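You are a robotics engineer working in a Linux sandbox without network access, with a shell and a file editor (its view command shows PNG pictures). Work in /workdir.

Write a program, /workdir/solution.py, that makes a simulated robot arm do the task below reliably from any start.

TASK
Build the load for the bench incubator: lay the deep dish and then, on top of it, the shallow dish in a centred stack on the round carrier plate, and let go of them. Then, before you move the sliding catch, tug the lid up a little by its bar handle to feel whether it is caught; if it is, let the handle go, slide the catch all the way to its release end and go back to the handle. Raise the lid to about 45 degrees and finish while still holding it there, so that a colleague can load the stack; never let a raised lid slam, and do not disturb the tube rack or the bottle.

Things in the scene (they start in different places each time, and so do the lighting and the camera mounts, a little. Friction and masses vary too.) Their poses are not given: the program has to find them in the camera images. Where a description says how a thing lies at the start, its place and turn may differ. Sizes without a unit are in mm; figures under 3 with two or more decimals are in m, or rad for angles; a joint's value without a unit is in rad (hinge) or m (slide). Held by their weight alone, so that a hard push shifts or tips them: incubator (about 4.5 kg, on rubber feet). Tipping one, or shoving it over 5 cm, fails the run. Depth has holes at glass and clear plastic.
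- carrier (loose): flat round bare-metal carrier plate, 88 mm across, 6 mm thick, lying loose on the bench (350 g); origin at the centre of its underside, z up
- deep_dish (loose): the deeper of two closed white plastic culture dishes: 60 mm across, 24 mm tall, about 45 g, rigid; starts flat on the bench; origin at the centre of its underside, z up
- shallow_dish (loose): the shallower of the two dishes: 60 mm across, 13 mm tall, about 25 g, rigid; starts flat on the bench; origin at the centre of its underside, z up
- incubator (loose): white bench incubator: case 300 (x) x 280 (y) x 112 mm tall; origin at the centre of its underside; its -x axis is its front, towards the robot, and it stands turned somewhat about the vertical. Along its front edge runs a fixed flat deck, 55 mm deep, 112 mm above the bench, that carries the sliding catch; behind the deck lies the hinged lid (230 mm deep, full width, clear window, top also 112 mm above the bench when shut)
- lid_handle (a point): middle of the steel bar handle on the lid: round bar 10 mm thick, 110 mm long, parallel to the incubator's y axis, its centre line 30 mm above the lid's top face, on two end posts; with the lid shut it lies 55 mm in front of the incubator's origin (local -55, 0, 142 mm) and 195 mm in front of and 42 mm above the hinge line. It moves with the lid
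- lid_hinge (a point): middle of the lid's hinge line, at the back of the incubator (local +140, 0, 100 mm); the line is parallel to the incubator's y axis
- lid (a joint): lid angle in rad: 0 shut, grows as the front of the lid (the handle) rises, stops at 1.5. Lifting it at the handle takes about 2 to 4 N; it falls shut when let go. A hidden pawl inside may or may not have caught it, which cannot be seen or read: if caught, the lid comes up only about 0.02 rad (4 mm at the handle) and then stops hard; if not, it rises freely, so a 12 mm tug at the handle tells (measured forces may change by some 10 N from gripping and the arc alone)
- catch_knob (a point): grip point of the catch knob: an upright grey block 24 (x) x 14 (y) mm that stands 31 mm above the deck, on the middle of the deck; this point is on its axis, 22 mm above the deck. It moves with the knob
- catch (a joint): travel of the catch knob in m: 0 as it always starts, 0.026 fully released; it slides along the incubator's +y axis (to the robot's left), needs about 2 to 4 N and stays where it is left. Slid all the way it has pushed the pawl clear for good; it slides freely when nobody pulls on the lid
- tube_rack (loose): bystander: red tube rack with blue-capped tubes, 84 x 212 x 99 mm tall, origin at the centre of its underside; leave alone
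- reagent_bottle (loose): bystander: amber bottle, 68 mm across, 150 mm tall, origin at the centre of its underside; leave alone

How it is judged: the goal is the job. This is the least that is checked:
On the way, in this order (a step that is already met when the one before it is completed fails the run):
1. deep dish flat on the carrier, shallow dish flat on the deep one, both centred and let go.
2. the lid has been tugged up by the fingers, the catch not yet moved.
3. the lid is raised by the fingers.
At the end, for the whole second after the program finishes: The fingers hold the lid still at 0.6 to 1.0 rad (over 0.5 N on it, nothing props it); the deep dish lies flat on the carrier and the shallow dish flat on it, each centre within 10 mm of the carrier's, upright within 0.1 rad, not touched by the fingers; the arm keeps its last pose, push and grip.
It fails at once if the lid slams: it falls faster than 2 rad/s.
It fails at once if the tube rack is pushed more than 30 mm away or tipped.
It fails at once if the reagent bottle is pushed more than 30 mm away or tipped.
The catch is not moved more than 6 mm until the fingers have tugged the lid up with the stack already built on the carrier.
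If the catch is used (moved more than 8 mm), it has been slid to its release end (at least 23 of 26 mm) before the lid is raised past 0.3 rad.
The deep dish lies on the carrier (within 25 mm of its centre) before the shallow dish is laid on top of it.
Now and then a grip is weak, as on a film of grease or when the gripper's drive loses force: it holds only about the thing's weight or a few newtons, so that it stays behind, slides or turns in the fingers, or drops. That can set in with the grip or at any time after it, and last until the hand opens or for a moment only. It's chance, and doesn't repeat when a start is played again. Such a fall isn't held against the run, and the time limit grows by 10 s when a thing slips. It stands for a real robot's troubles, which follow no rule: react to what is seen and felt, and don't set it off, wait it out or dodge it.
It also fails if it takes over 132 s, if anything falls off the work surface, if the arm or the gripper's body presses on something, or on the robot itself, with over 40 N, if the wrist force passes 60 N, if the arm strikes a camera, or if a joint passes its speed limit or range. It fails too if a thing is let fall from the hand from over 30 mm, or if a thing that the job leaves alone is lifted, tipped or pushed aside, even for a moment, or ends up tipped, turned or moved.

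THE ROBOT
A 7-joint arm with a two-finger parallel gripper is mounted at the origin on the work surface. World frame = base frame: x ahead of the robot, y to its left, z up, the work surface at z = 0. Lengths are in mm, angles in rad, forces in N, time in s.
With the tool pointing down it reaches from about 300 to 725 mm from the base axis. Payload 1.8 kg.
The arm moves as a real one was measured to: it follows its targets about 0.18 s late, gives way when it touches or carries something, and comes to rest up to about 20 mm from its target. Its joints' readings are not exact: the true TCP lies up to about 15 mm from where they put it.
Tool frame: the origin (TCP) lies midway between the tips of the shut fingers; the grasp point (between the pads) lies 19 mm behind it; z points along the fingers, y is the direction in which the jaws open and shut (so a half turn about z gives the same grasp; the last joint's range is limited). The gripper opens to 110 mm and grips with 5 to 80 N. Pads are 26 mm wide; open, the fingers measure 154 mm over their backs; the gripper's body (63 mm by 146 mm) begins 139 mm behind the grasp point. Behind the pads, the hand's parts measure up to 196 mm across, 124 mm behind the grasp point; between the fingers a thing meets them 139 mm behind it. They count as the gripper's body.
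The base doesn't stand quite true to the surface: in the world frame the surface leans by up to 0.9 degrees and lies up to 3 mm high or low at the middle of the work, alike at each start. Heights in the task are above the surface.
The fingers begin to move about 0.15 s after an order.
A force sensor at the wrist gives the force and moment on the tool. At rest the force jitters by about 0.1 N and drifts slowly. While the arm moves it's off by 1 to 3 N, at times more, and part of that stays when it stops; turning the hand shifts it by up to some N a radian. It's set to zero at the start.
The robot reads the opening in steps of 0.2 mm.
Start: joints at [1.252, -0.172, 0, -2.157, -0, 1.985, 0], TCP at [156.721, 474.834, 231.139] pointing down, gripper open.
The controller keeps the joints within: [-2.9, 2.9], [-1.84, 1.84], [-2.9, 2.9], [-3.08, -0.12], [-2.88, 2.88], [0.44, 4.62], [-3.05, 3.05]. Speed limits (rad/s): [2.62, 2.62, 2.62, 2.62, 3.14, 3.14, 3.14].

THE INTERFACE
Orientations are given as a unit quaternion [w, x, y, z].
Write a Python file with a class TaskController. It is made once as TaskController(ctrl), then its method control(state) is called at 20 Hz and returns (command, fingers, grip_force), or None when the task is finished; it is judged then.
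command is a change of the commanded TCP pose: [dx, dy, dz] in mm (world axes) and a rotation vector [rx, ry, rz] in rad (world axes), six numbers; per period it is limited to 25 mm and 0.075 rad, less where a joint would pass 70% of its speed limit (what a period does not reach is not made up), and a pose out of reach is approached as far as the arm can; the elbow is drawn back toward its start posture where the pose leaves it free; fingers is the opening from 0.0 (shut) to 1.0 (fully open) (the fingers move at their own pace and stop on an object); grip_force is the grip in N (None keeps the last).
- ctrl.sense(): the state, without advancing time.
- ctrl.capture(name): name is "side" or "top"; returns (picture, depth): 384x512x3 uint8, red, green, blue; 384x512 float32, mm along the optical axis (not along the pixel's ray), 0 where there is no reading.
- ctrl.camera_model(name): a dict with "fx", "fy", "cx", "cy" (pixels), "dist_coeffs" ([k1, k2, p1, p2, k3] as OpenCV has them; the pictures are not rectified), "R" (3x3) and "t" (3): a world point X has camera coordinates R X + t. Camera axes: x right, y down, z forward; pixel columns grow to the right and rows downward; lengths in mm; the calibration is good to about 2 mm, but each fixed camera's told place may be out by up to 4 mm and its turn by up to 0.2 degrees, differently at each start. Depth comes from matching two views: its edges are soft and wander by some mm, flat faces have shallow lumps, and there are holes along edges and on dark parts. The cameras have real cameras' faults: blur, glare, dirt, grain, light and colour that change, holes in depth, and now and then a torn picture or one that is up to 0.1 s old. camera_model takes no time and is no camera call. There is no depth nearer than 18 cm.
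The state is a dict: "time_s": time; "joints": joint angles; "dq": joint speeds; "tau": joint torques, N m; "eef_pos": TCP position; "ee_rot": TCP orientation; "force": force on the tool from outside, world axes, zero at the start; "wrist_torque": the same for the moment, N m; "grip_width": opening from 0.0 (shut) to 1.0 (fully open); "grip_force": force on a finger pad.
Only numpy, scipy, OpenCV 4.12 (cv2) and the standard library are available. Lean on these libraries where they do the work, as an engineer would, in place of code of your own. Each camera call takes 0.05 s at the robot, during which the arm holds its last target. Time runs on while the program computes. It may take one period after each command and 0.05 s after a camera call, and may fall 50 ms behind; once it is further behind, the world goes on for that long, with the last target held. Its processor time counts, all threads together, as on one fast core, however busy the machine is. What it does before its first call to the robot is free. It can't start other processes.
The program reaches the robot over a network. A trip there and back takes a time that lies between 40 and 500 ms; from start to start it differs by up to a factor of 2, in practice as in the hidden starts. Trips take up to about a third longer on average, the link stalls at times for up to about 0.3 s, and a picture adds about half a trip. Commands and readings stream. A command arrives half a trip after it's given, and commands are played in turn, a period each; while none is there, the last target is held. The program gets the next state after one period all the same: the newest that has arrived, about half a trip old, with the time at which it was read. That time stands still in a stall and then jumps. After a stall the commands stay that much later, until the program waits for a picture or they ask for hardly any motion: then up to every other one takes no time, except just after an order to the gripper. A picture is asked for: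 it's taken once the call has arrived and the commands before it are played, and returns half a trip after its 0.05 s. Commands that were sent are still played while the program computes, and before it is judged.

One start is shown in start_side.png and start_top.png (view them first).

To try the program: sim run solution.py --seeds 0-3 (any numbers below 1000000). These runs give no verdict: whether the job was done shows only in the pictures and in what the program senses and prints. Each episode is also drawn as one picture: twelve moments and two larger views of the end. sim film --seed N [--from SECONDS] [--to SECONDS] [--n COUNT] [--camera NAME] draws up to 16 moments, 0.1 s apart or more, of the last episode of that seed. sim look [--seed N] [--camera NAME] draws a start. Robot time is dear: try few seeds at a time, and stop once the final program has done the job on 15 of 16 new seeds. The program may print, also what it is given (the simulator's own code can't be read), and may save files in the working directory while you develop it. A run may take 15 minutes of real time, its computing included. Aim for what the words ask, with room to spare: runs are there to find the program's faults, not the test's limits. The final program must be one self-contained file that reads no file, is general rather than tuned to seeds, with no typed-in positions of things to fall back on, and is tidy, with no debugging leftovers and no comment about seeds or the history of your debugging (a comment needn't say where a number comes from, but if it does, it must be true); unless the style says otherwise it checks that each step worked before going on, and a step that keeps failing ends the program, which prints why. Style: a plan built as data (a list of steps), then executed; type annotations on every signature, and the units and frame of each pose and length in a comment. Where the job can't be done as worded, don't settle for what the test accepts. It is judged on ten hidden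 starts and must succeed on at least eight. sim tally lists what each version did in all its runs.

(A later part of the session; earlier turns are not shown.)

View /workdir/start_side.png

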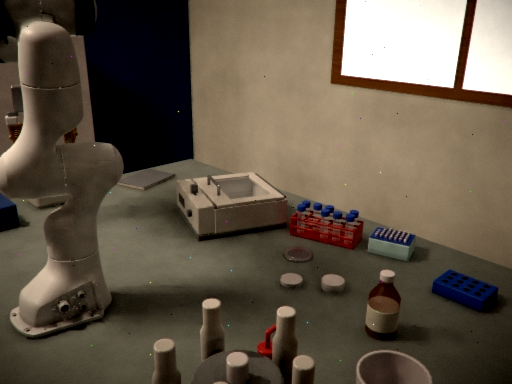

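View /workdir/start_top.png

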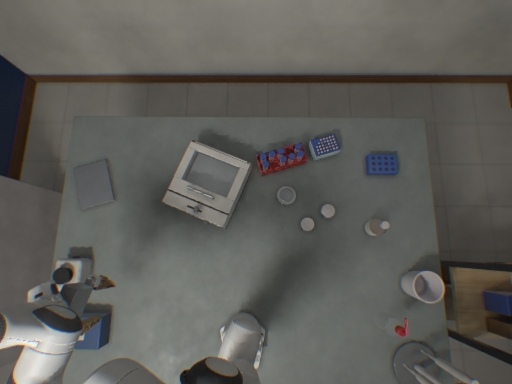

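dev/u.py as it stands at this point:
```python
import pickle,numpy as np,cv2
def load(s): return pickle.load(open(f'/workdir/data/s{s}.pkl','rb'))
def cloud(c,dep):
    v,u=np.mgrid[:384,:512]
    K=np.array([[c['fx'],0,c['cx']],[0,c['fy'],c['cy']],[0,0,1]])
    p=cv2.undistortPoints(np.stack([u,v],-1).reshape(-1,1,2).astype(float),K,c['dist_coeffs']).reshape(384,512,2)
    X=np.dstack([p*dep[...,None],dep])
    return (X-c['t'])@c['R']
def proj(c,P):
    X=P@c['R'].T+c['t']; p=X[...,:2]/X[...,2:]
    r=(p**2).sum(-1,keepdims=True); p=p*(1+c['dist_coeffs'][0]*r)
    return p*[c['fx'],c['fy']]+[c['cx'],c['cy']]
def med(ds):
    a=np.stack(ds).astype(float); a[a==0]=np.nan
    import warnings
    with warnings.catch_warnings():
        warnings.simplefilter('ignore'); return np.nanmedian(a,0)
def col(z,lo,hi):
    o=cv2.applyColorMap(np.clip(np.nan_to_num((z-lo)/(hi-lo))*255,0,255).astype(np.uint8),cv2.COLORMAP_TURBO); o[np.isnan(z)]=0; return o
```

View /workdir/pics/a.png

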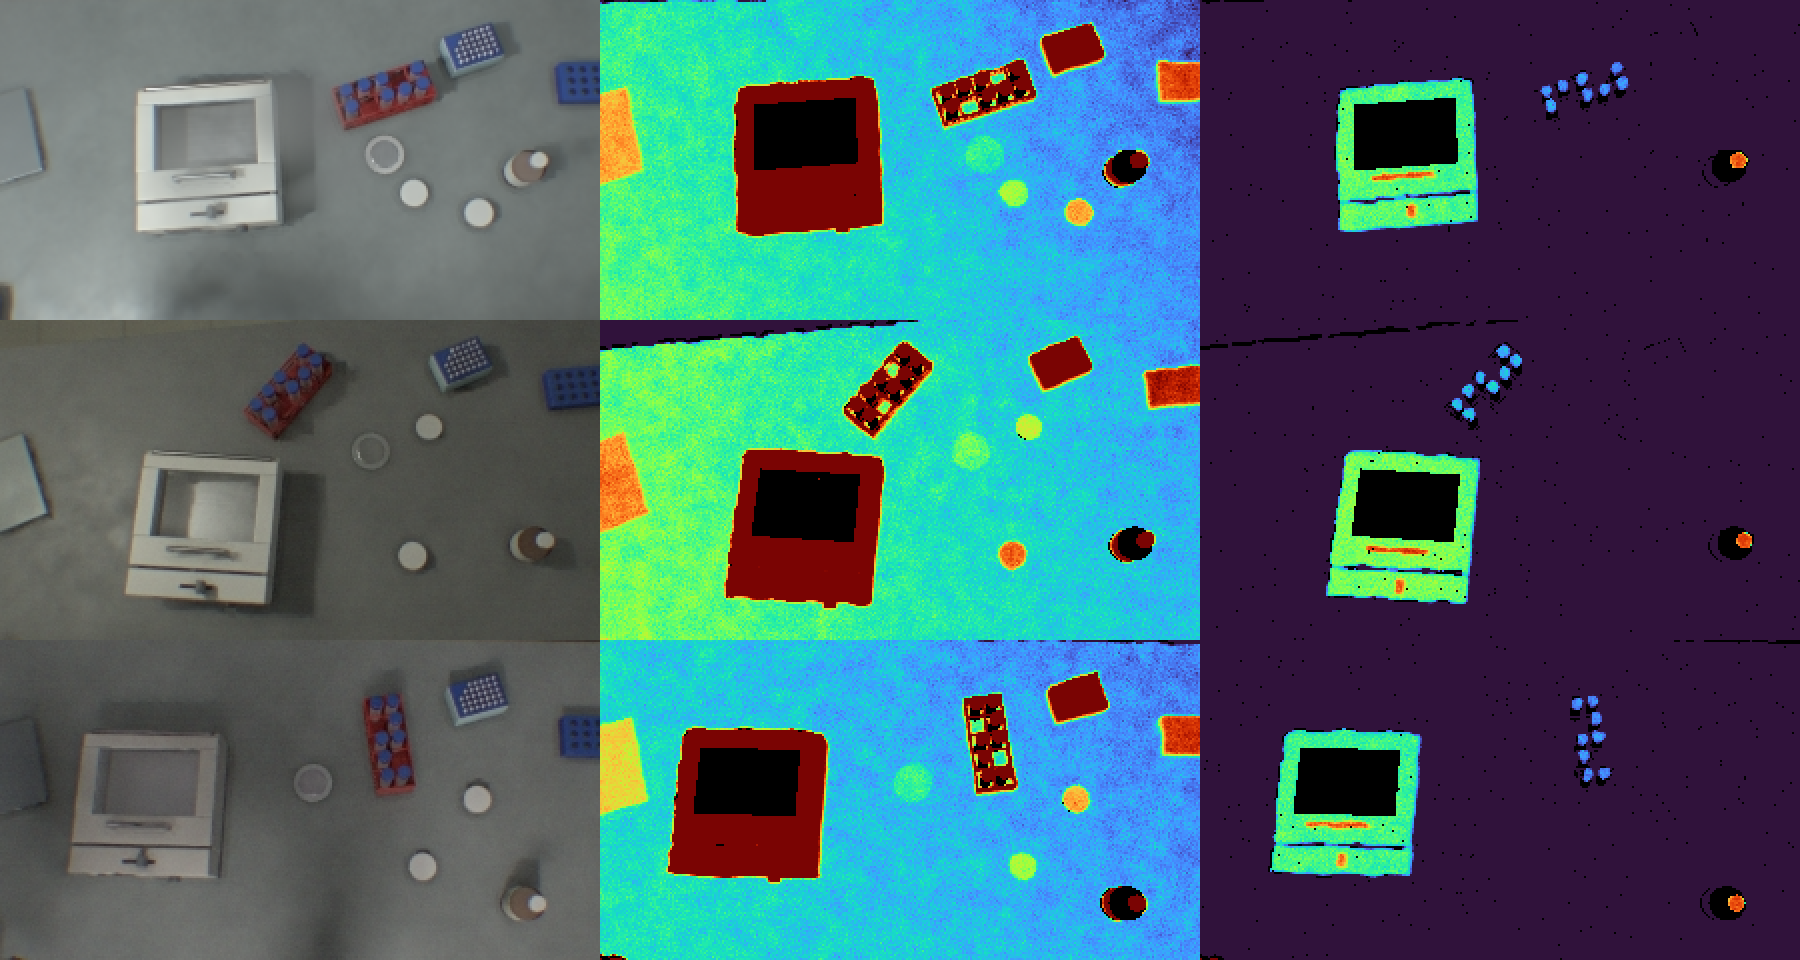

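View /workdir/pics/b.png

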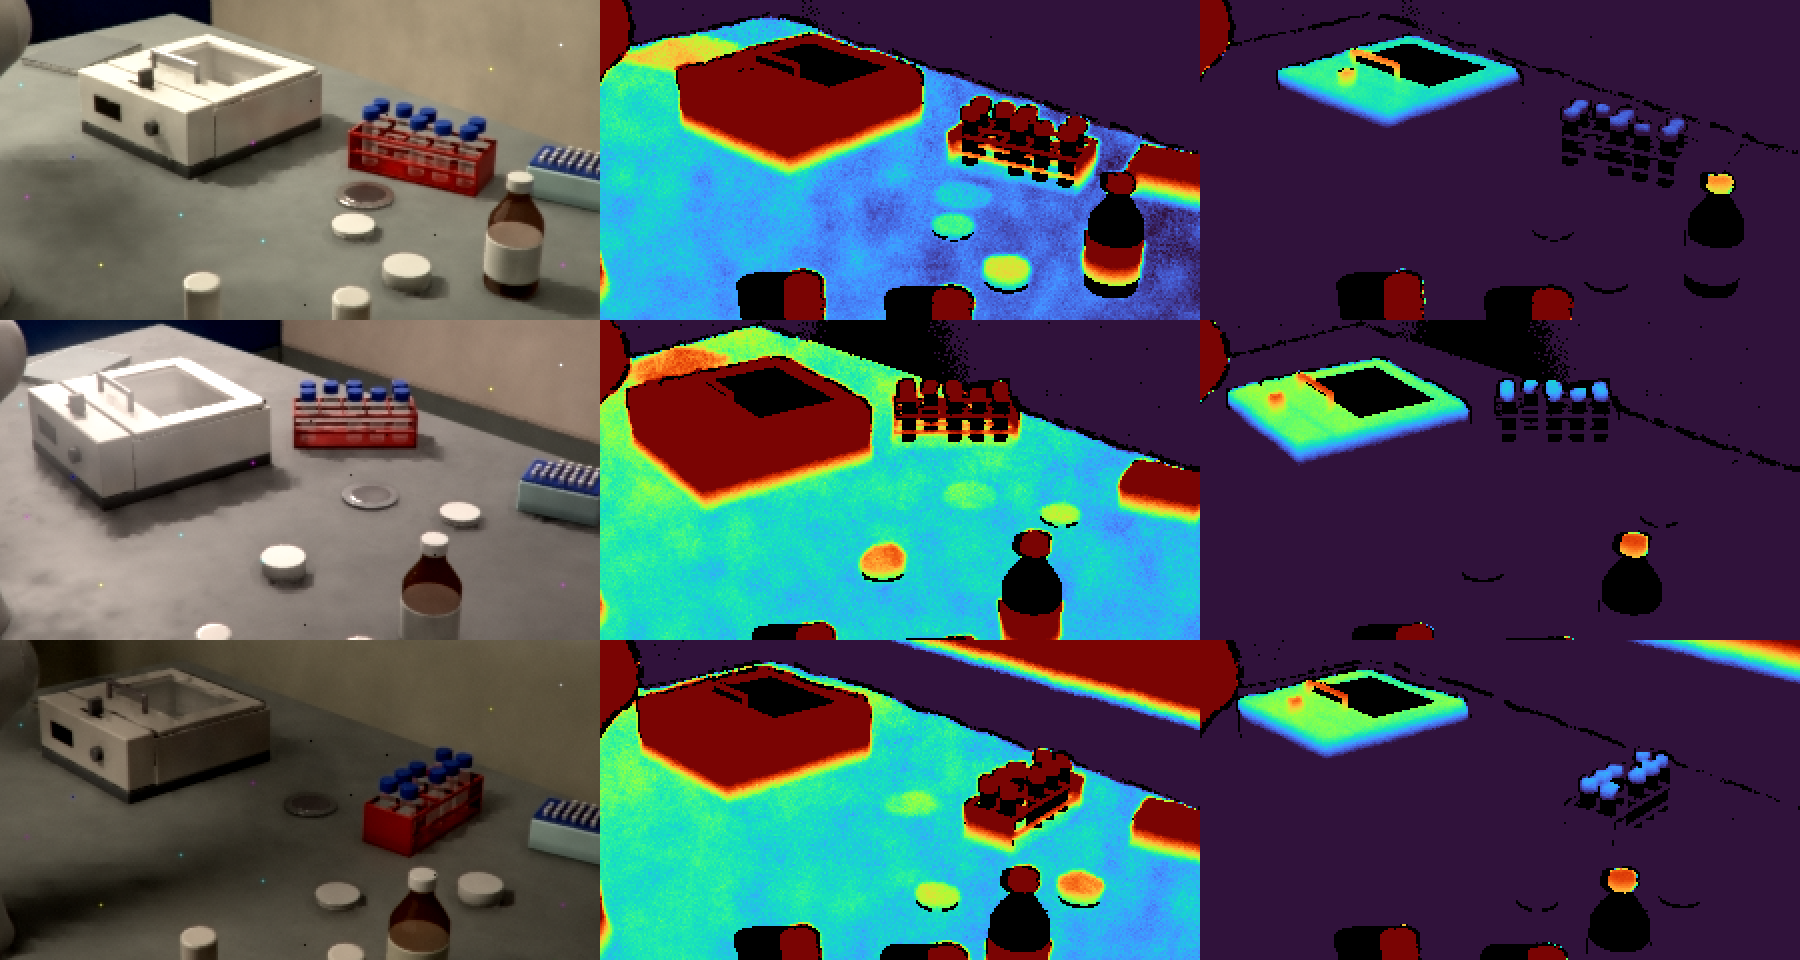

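```bash
cd /workdir; cat > dev/exp1.py <<'E'
import numpy as np, pickle, os
from scipy.spatial.transform import Rotation as Ro
def down(yaw): return Ro.from_euler('z',yaw)*Ro.from_euler('x',np.pi)
class TaskController:
    def __init__(s, ctrl):
        s.c=ctrl; s.g=None; s.log=[]; s.shots=[]; s.f=1.0
    def control(s, st):
        s.st=st
        if s.g is None:
            s.p=np.array([156.721,474.834,231.139]); s.R=down(1.252); s.g=s.run()
        try: d=next(s.g)
        except StopIteration:
            pickle.dump(dict(log=s.log,shots=s.shots,cam={n:s.c.camera_model(n) for n in('side','top')}),open('/workdir/data/e1_%d.pkl'%os.getpid(),'wb')); return None
        s.p=s.p+d[:3]; s.R=Ro.from_rotvec(d[3:])*s.R
        s.log.append((st,s.p.copy(),s.R.as_quat(),s.f))
        return d,s.f,20.
    def move(s,p,yaw,v=250):
        dp=np.array(p)-s.p; dr=(down(yaw)*s.R.inv()).as_rotvec()
        T=max(1.57*np.linalg.norm(dp)/v,1.57*np.linalg.norm(dr)/1.2,.3); n=int(T/.05)+1
        for w in np.diff(.5-.5*np.cos(np.linspace(0,np.pi,n+1))): yield np.r_[dp*w,dr*w]
    def wait(s,t):
        for i in range(int(t/.05)): yield np.zeros(6)
    def shot(s):
        im={n:s.c.capture(n) for n in('side','top')}
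        s.shots.append((s.c.sense(),im)); print(s.p.round(1),(s.c.sense()['eef_pos']-s.p).round(1),s.c.sense()['force'].round(1))
    def run(s):
        s.shot()
        yield from s.move([400,250,260],.6,350)
        for p,y,f in(([430,150,230],1.57,.4),([560,200,230],1.57,.4),([520,-100,200],.7,1),([400,-200,60],.7,1),([400,-200,60],-.8,1),([400,-50,60],.7,0)):
            s.f=f
            yield from s.move(p,y); yield from s.wait(1.2); s.shot()
        yield from s.move([400,-50,30],.7); yield from s.wait(.6)
        f0=s.st['force'][2]
        for i in range(120):
            if s.st['force'][2]-f0>12: break
            yield np.array([0,0,-.6,0,0,0])
        yield from s.wait(1); s.shot()
        for i in range(40): yield np.array([0,0,.6,0,0,0])
        yield from s.move([400,-50,60],.7); yield from s.wait(.6)
        for ax in (0,1):
            for sg in (1,-1):
                for i in range(30):
                    d=np.zeros(6); d[ax]=.5*sg; yield d
                yield from s.wait(.5)
E
sim run dev/exp1.py --seeds 0; ls data pics
```

```text
seed 0: ran (44.95 s)
  peaks (forces smoothed over 0.04 s; joint_speed as a share of its limit): {'wrist_N': 20.8, 'joint_speed': 0.43}
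  printed:
    [156.7 474.8 231.1] [-0.1 -0.4 -1.5] [-0.1  0.   0. ]
    [430. 150. 230.] [ 0.2 -2.8 -3.2] [-0.2  0.1  0. ]
    [560. 200. 230.] [ 0.  -1.  -7.9] [-0.2  0.1  0.1]
    [ 520. -100.  200.] [ 0.7  2.3 -4.5] [ 0.3 -0.1  0.1]
    [ 400. -200.   60.] [-1.2  3.1 -3.7] [0.3 0.2 0.3]
    [ 400. -200.   60.] [-2.8 -1.5 -3.2] [ 0.5 -0.7 -0.1]
    [400. -50.  60.] [-0.8 -2.8 -5.4] [ 0.3 -0.1  0.4]
    [400.  -50.  -20.4] [-2.4 -0.4 20.8] [-5.9  0.8 20. ]
seed 0 drawn, picture: /workdir/pics/film_9_0.png
1 run
data:
e1_4201.pkl
s0.pkl
s1.pkl
s2.pkl
s3.pkl
s4.pkl
s5.pkl
s6.pkl
s7.pkl

pics:
a.png
all_side.png
all_top.png
b.png
film_9_0.png
look_1.png
```

```bash
cd /workdir/dev; mv ../data/e1_4201.pkl ../data/e1.pkl; cat > v3.py <<'E'
from u import *
d=pickle.load(open('../data/e1.pkl','rb'))
for n in('side','top'):
  c=d['cam'][n]; ims=[]
  for st,im in d['shots'][1:7]:
    uv=proj(c,st['eef_pos']); cu=proj(c,st['eef_pos']+[0,0,90])
    def crop(a):
        M=np.array([[3,0,200-3*cu[0]],[0,3,200-3*cu[1]]]); o=cv2.warpAffine(np.ascontiguousarray(a),M,(400,400),flags=cv2.INTER_NEAREST)
        cv2.circle(o,tuple((M@np.r_[uv,1]).astype(int).tolist()),3,(0,255,0),-1); return o
    dep=im[n][1].astype(float); dep[dep==0]=np.nan
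    z0=(c['R']@st['eef_pos']+c['t'])[2]
    ims.append(np.hstack([crop(im[n][0][...,::-1]),crop(col(dep,z0-150,z0+80) if n=='side' else col(dep,z0-500,z0+50))]))
  cv2.imwrite(f'../pics/{n}.png',np.vstack([np.hstack(ims[i*2:i*2+2]) for i in range(3)]))
np.set_printoptions(suppress=True,precision=1,linewidth=200)
for i,(st,p,q,f) in enumerate(d['log']):
    if i<75 or (i>400 and i%3==0): print(i,'%.2f'%st['time_s'],p,st['eef_pos'],st['force'],'%.1f'%(st['grip_width']*110))
E
python3 v3.py
```

View /workdir/pics/side.png

View /workdir/pics/top.png

View /workdir/pics/film_9_0.png

```text
0 0.00 [157.4 474.2 231.2] [156.6 474.4 229.6] [0. 0. 0.] 110.0
1 0.93 [159.4 472.4 231.5] [156.6 474.4 229.6] [-0.1  0.1 -0.1] 110.0
2 0.97 [162.7 469.3 231.8] [156.6 474.4 229.6] [ 0.   0.1 -0.1] 110.0
3 1.01 [167.2 465.1 232.4] [156.6 474.4 229.6] [ 0.  -0.  -0.1] 110.0
4 1.06 [173.  459.8 233.1] [156.6 474.4 229.6] [-0.2 -0.  -0.1] 110.0
5 1.14 [180.  453.4 233.9] [156.6 474.4 229.6] [-0.   0.  -0.1] 110.0
6 1.19 [188.  446.  234.8] [156.6 474.4 229.6] [-0.1 -0.1  0.1] 110.0
7 1.23 [197.  437.6 235.9] [156.6 474.4 229.6] [-0.1 -0.1 -0.2] 110.0
8 1.28 [206.9 428.5 237.1] [156.6 474.4 229.6] [ 0.1 -0.1  0. ] 110.0
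9 1.33 [217.5 418.6 238.4] [156.6 474.4 229.6] [-0.1  0.1 -0. ] 110.0
10 1.34 [228.9 408.1 239.7] [156.6 474.4 229.6] [-0.   0.  -0.2] 110.0
11 1.39 [240.8 397.2 241.1] [156.8 474.3 229.6] [-0.7  0.3 -0.1] 110.0
12 1.44 [253.1 385.8 242.6] [157.5 474.  229.6] [-0.8  0.1 -0.1] 110.0
13 1.48 [265.6 374.2 244.1] [158.5 473.6 229.4] [-1.   0.5  0.1] 110.0
14 1.52 [278.4 362.4 245.6] [161.1 472.4 229.1] [-1.7  0.9  0.3] 110.0
15 1.57 [291.1 350.7 247.1] [165.2 470.3 228.6] [-1.6  1.2 -0.1] 110.0
16 1.69 [303.7 339.  248.6] [180.7 460.8 227.7] [-1.   0.7 -0.8] 110.0
17 1.73 [315.9 327.7 250. ] [188.2 455.9 227.9] [-0.2  1.8 -0.4] 110.0
18 1.78 [327.8 316.7 251.4] [198.3 448.8 228.5] [-2.4  1.6 -0.9] 110.0
19 1.84 [339.2 306.2 252.8] [211.7 438.8 229.7] [-0.1  0.9 -0.6] 110.0
20 1.89 [349.9 296.3 254.1] [223.9 428.9 231.2] [1.  0.8 0.1] 110.0
21 1.94 [359.8 287.2 255.2] [236.7 417.9 232.9] [ 1.4  0.4 -0.6] 110.0
22 1.96 [368.8 278.9 256.3] [241.  414.  233.5] [ 1.  -0.7 -0.4] 110.0
23 2.01 [376.8 271.5 257.2] [254.1 402.  235.5] [ 0.9 -0.3  0.1] 110.0
24 2.06 [383.7 265.1 258.1] [267.3 389.7 237.6] [0.5 0.3 0.2] 110.0
25 2.09 [389.5 259.7 258.8] [276.1 381.3 239. ] [ 0.4  0.2 -0.1] 110.0
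26 2.14 [394.  255.5 259.3] [289.1 368.6 241. ] [-0.7  1.   0.4] 110.0
27 2.19 [397.3 252.5 259.7] [301.9 356.  242.9] [-0.4 -0.  -0.2] 110.0
28 2.27 [399.3 250.6 259.9] [322.4 335.6 245.6] [1.8 0.4 0.9] 110.0
29 2.32 [400. 250. 260.] [332.  325.8 246.6] [0.2 1.1 2. ] 110.0
30 2.33 [400.1 249.6 259.9] [335.6 322.  246.8] [1.2 1.2 0.6] 110.0
31 2.38 [400.4 248.5 259.6] [346.1 310.8 247.3] [ 0.3 -1.2 -0.4] 110.0
32 2.43 [401.  246.8 259. ] [355.6 300.1 247.4] [ 1.3 -0.4 -1. ] 110.0
33 2.54 [401.7 244.3 258.3] [372.7 279.9 247.8] [-0.6 -1.2 -0.1] 110.0
34 2.57 [402.7 241.1 257.3] [376.1 276.  248.1] [ 1.1 -1.1  0.2] 110.0
35 2.58 [403.8 237.4 256.2] [378.2 273.6 248.4] [ 0.7 -0.9 -0.1] 110.0
36 2.63 [405.1 233.2 254.9] [383.8 267.  249.4] [ 0.9 -1.1 -0.2] 110.0
37 2.68 [406.5 228.4 253.5] [388.5 261.6 250.6] [ 0.9 -0.9 -0.6] 110.0
38 2.73 [408.  223.2 252. ] [392.2 257.4 251.8] [ 1.5 -0.5 -0.9] 110.0
39 2.78 [409.7 217.7 250.3] [394.9 254.4 252.9] [ 1.7 -0.8 -0.8] 110.0
40 2.87 [411.4 212.  248.6] [397.3 251.9 254. ] [ 0.6 -0.8  0.4] 108.5
41 2.92 [413.2 206.  246.8] [397.7 251.4 254.2] [ 0.8 -0.2  0.1] 95.8
42 2.99 [415. 200. 245.] [397.9 251.  254.1] [ 0.1 -0.2 -0.1] 67.9
43 3.04 [416.8 194.  243.2] [398.1 250.7 253.9] [0.1 0.2 0.2] 52.5
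44 3.09 [418.6 188.  241.4] [398.4 250.1 253.8] [0.1 1.1 0.2] 47.0
45 3.14 [420.3 182.3 239.7] [399.2 248.9 253.6] [-0.1  0.5  0.1] 45.0
46 3.17 [422.  176.8 238. ] [399.9 247.6 253.5] [-0.3  0.4 -0.5] 44.5
47 3.18 [423.5 171.6 236.5] [400.2 247.2 253.4] [-0.2  0.2 -0.4] 44.5
48 3.23 [424.9 166.8 235.1] [401.8 244.4 253.2] [ 0.4  0.1 -0.3] 44.0
49 3.28 [426.2 162.6 233.8] [403.7 240.7 252.7] [0.3 0.3 0.1] 44.0
50 3.37 [427.3 158.9 232.7] [407.  232.8 251. ] [-0.  -0.3  0.2] 44.0
51 3.42 [428.3 155.7 231.7] [408.9 227.  249.4] [-1.   0.2  0.9] 44.0
52 3.48 [429.  153.2 231. ] [411.5 218.4 246.9] [ 0.2  1.2 -0.3] 44.0
53 3.53 [429.6 151.5 230.4] [413.2 211.7 244.7] [ 1.   0.3 -1.2] 44.0
54 3.57 [429.9 150.4 230.1] [414.4 207.1 243.3] [ 0.3 -1.2 -0.2] 44.0
55 3.62 [430. 150. 230.] [416.  200.2 241.1] [-0.3 -0.2 -1. ] 44.0
56 3.67 [430. 150. 230.] [417.5 193.5 238.9] [-0.3 -0.2 -0.5] 44.0
57 3.74 [430. 150. 230.] [420.2 184.3 235.9] [-0.1 -0.7 -0.2] 44.0
58 3.78 [430. 150. 230.] [421.6 179.6 234.3] [ 0.2 -0.6  0.6] 44.0
59 3.78 [430. 150. 230.] [421.6 179.6 234.3] [ 0.2 -0.6  0.6] 44.0
60 3.83 [430. 150. 230.] [423.3 174.4 232.5] [ 0.7 -0.4  0.3] 44.0
61 3.88 [430. 150. 230.] [424.8 169.7 230.9] [ 0.7 -0.3 -0.3] 44.0
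62 3.98 [430. 150. 230.] [427.1 162.  228.1] [-0.5 -0.1  0.4] 44.0
63 4.03 [430. 150. 230.] [427.8 159.  227.1] [-0.5 -0.1  0.3] 44.0
64 4.04 [430. 150. 230.] [427.9 158.6 226.9] [ 0.  -0.3  0.3] 44.0
65 4.09 [430. 150. 230.] [428.5 156.4 226.2] [ 0.  -0.5 -0. ] 44.0
66 4.14 [430. 150. 230.] [428.9 154.7 225.6] [-0.2 -1.  -0.4] 44.0
67 4.22 [430. 150. 230.] [429.4 153.  225.1] [ 0.2 -0.4  0.2] 44.0
68 4.27 [430. 150. 230.] [429.6 152.2 225. ] [ 0.1 -0.3  0. ] 44.0
69 4.33 [430. 150. 230.] [429.7 151.7 225. ] [-0.3 -0.  -0.3] 44.0
70 4.38 [430. 150. 230.] [429.8 151.5 225.2] [-0.3  0.2 -0.1] 44.0
71 4.42 [430. 150. 230.] [429.8 151.4 225.3] [-0.4  0.3 -0.1] 44.0
72 4.47 [430. 150. 230.] [429.8 151.2 225.4] [-0.3  0.4 -0.4] 44.0
73 4.52 [430. 150. 230.] [429.9 151.1 225.6] [-0.3  0.2 -0.2] 44.0
74 4.52 [430. 150. 230.] [429.9 151.1 225.6] [-0.3  0.2 -0.2] 44.0
402 27.48 [400.  -50.   13.2] [396.4 -51.   23. ] [0.1 0.3 0.3] 0.5
405 27.63 [400.  -50.   11.4] [396.8 -51.   21.8] [0.2 0.2 0.4] 0.5
408 27.76 [400.  -50.    9.6] [396.9 -51.   20.5] [0.2 0.3 0.3] 0.5
411 27.89 [400.  -50.    7.8] [397.  -50.9  18.8] [ 0.4 -0.1  0.2] 0.5
414 28.03 [400. -50.   6.] [397.  -50.8  16.9] [0.4 0.2 0.6] 0.5
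417 28.24 [400.  -50.    4.2] [397.  -50.8  14.4] [ 0.1 -0.1 -0. ] 0.5
420 28.37 [400.  -50.    2.4] [397.  -50.7  12.9] [0.1 0.1 0.4] 0.5
423 28.42 [400.  -50.    0.6] [397.1 -50.7  12.3] [-0.1  0.1  0.6] 0.5
426 28.66 [400.  -50.   -1.2] [397.1 -50.6   9.4] [ 0.5 -0.1  0.4] 0.5
429 28.84 [400. -50.  -3.] [397.2 -50.6   7.2] [ 0.2 -0.   0. ] 0.5
432 28.98 [400.  -50.   -4.8] [397.1 -50.5   5.8] [0.5 0.3 0.2] 0.5
435 29.13 [400.  -50.   -6.6] [397.2 -50.5   4.3] [ 0.4 -0.1  0.4] 0.5
438 29.29 [400.  -50.   -8.4] [397.3 -50.4   2.5] [ 0.2 -0.2  0.1] 0.5
441 29.44 [400.  -50.  -10.2] [397.4 -50.4   1.2] [-1.4  0.3  4.9] 0.5
444 29.58 [400. -50. -12.] [397.4 -50.4   1.2] [-1.3  0.3  4.9] 0.5
447 29.70 [400.  -50.  -13.8] [397.4 -50.4   1.2] [-1.2  0.2  4.9] 0.5
450 29.89 [400.  -50.  -15.6] [397.4 -50.4   1. ] [-2.   0.3  7.4] 0.5
453 30.04 [400.  -50.  -17.4] [397.5 -50.4   0.9] [-2.7  0.3  9.1] 0.5
456 30.12 [400.  -50.  -19.2] [397.5 -50.4   0.9] [-2.8  0.4  9.9] 0.5
459 30.32 [400.  -50.  -20.4] [397.5 -50.4   0.7] [-3.7  0.5 12.2] 0.5
462 30.48 [400.  -50.  -20.4] [397.5 -50.4   0.6] [-4.1  0.6 14.2] 0.5
465 30.62 [400.  -50.  -20.4] [397.6 -50.4   0.6] [-4.8  0.7 15.9] 0.5
468 30.77 [400.  -50.  -20.4] [397.6 -50.4   0.5] [-5.2  0.9 17.6] 0.5
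471 30.91 [400.  -50.  -20.4] [397.6 -50.4   0.4] [-5.9  0.8 19.2] 0.5
474 31.06 [400.  -50.  -20.4] [397.6 -50.4   0.4] [-6.1  0.8 20.1] 0.5
477 31.24 [400.  -50.  -20.4] [397.6 -50.4   0.4] [-6.   0.9 19.9] 0.5
480 32.33 [400.  -50.  -19.2] [397.6 -50.4   0.4] [-6.1  0.8 20. ] 0.5
483 32.52 [400.  -50.  -17.4] [397.6 -50.4   0.4] [-6.   0.9 20. ] 0.5
486 32.70 [400.  -50.  -15.6] [397.6 -50.4   0.4] [-6.   0.8 20. ] 0.5
489 32.86 [400.  -50.  -13.8] [397.6 -50.4   0.4] [-6.1  0.9 20.1] 0.5
492 33.01 [400. -50. -12.] [397.6 -50.4   0.4] [-6.2  0.8 20. ] 0.5
495 33.13 [400.  -50.  -10.2] [397.6 -50.4   0.4] [-5.9  0.8 19.9] 0.5
498 33.23 [400.  -50.   -8.4] [397.6 -50.4   0.4] [-5.9  0.8 20. ] 0.5
501 33.46 [400.  -50.   -6.6] [397.7 -50.4   0.4] [-6.  1. 19.] 0.5
504 33.59 [400.  -50.   -4.8] [397.7 -50.4   0.5] [-6.   1.  18.2] 0.5
507 33.73 [400. -50.  -3.] [397.8 -50.4   0.6] [-6.2  0.9 17. ] 0.5
510 33.88 [400.  -50.   -1.2] [397.8 -50.4   0.6] [-6.3  0.7 16. ] 0.5
513 34.04 [400.  -50.    0.6] [397.8 -50.4   0.7] [-5.8  0.7 14.7] 0.5
516 34.22 [400.  -50.    2.4] [397.8 -50.4   0.8] [-5.4  0.7 12.7] 0.5
519 34.36 [400.  -50.    5.7] [397.8 -50.4   0.9] [-4.6  0.7 11.3] 0.5
522 34.39 [400.  -50.   31.8] [397.8 -50.4   0.9] [-4.7  0.5 10.9] 0.5
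525 34.67 [400.  -50.   57.9] [397.7 -50.4   1. ] [-3.4  0.5  8.1] 0.5
528 34.81 [400. -50.  60.] [397.7 -50.4   1.1] [-3.2  0.4  7.6] 0.5
531 34.92 [400. -50.  60.] [397.8 -50.4   1.2] [-2.   0.3  4.9] 0.5
534 35.09 [400. -50.  60.] [397.6 -50.5   6.3] [ 0.9 -0.6 -1.6] 0.5
537 35.20 [400. -50.  60.] [397.8 -50.9  20.4] [ 0.1  0.4 -0.5] 0.5
540 35.42 [401.5 -50.   60. ] [402.5 -51.9  53. ] [ 0.1 -0.3  1.4] 0.5
543 35.52 [403. -50.  60.] [403.3 -51.9  57.8] [ 0.4 -0.2  1.3] 0.5
546 35.71 [404.5 -50.   60. ] [402.9 -51.9  57.8] [ 0.3 -0.2  0. ] 0.5
549 35.84 [406. -50.  60.] [402.9 -51.9  57.8] [ 0.4 -0.   0.2] 0.5
552 36.02 [407.5 -50.   60. ] [403.  -51.8  57.8] [ 0.2 -0.2  0.1] 0.5
555 36.12 [409. -50.  60.] [403.  -51.7  57.8] [ 0.3 -0.1  0.3] 0.5
558 36.27 [410.5 -50.   60. ] [403.  -51.5  57.8] [ 0.3 -0.1  0.3] 0.5
561 36.46 [412. -50.  60.] [403.  -51.4  57.8] [ 0.4 -0.2  0.3] 0.5
564 36.62 [413.5 -50.   60. ] [403.1 -51.2  57.9] [0.1 0.2 0.2] 0.5
567 36.74 [415. -50.  60.] [403.9 -51.2  58.1] [0.1 0.1 0. ] 0.5
570 36.92 [415. -50.  60.] [405.5 -51.2  58.3] [0.6 0.2 0.2] 0.5
573 37.06 [415. -50.  60.] [406.7 -51.2  58.3] [ 0.5 -0.   0. ] 0.5
576 37.17 [415. -50.  60.] [407.8 -51.3  58.2] [ 0.3 -0.2  0.3] 0.5
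579 37.32 [414. -50.  60.] [409.1 -51.3  58.2] [ 0.4 -0.2  0.2] 0.5
582 37.52 [412.5 -50.   60. ] [409.8 -51.3  57.9] [ 0.4 -0.2  0.2] 0.5
585 37.64 [411. -50.  60.] [409.8 -51.3  57.9] [ 0.4 -0.2  0.2] 0.5
588 37.80 [409.5 -50.   60. ] [409.8 -51.3  57.9] [ 0.3 -0.   0.1] 0.5
591 37.97 [408. -50.  60.] [409.8 -51.3  57.9] [ 0.1 -0.2  0.2] 0.5
594 38.07 [406.5 -50.   60. ] [409.8 -51.3  57.9] [ 0.2 -0.   0.2] 0.5
597 38.27 [405. -50.  60.] [409.8 -51.4  57.9] [ 0.4 -0.2  0.2] 0.5
600 38.34 [403.5 -50.   60. ] [409.8 -51.5  57.9] [ 0.4 -0.3  0.4] 0.5
603 38.55 [402. -50.  60.] [409.7 -51.6  57.9] [ 0.4 -0.   0.4] 0.5
606 38.68 [400.5 -50.   60. ] [409.4 -51.7  57.8] [ 0.6 -0.1  0.2] 0.5
609 38.81 [400. -50.  60.] [408.9 -51.8  57.5] [0.4 0.  0.2] 0.5
612 38.99 [400. -50.  60.] [407.3 -51.7  56.5] [0.3 0.3 0.2] 0.5
615 39.08 [400. -50.  60.] [406.6 -51.7  56. ] [0.4 0.3 0.1] 0.5
618 39.31 [400.  -49.5  60. ] [404.6 -51.6  54.8] [0.3 0.1 0.1] 0.5
621 39.46 [400. -48.  60.] [404.1 -51.6  54.4] [0.4 0.3 0.3] 0.5
624 39.58 [400.  -46.5  60. ] [404.1 -51.6  54.4] [0.3 0.1 0.3] 0.5
627 39.71 [400. -45.  60.] [404.1 -51.6  54.4] [0.4 0.1 0.2] 0.5
630 39.88 [400.  -43.5  60. ] [404.1 -51.4  54.4] [ 0.4 -0.2  0.3] 0.5
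633 40.07 [400. -42.  60.] [404.1 -50.4  54.3] [ 0.2  0.1 -0.1] 0.5
636 40.22 [400.  -40.5  60. ] [404.1 -49.4  54.2] [0.2 0.1 0.3] 0.5
639 40.35 [400. -39.  60.] [404.1 -48.4  54.2] [ 0.5 -0.1  0.1] 0.5
642 40.52 [400.  -37.5  60. ] [404.1 -47.4  54.1] [ 0.5 -0.1  0.3] 0.5
645 40.67 [400. -36.  60.] [404.1 -46.3  54. ] [ 0.4 -0.   0.1] 0.5
648 40.82 [400. -35.  60.] [404.1 -45.1  53.9] [0.4 0.2 0.3] 0.5
651 40.95 [400. -35.  60.] [404.  -44.1  53.8] [ 0.1 -0.2  0.1] 0.5
654 41.11 [400. -35.  60.] [404.1 -42.9  53.7] [ 0.3 -0.1  0.2] 0.5
657 41.23 [400. -35.  60.] [404.1 -42.   53.7] [ 0.4 -0.   0.2] 0.5
660 41.41 [400.  -36.5  60. ] [404.  -40.9  53.6] [0.4 0.1 0.2] 0.5
663 41.57 [400. -38.  60.] [404.  -40.7  53.6] [ 0.5 -0.   0.2] 0.5
666 41.72 [400.  -39.5  60. ] [404.  -40.7  53.6] [ 0.6  0.2 -0. ] 0.5
669 41.86 [400. -41.  60.] [404.  -40.7  53.6] [0.2 0.  0.2] 0.5
672 42.02 [400.  -42.5  60. ] [404.1 -40.7  53.6] [ 0.5  0.1 -0.1] 0.5
675 42.16 [400. -44.  60.] [404.  -40.7  53.6] [ 0.4  0.1 -0. ] 0.5
678 42.32 [400.  -45.5  60. ] [404.  -41.2  53.6] [ 0.5 -0.1  0.1] 0.5
681 42.47 [400. -47.  60.] [403.9 -42.1  53.6] [ 0.2 -0.1  0.1] 0.5
684 42.55 [400.  -48.5  60. ] [403.9 -42.7  53.6] [ 0.1 -0.   0.4] 0.5
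687 42.77 [400. -50.  60.] [403.7 -44.1  53.6] [0.5 0.1 0.2] 0.5
690 42.91 [400. -50.  60.] [403.6 -44.9  53.6] [ 0.3  0.3 -0.1] 0.5
693 43.02 [400. -50.  60.] [403.5 -45.6  53.6] [0.2 0.1 0.3] 0.5
696 43.19 [400. -50.  60.] [403.4 -46.6  53.6] [0.4 0.3 0.2] 0.5
```

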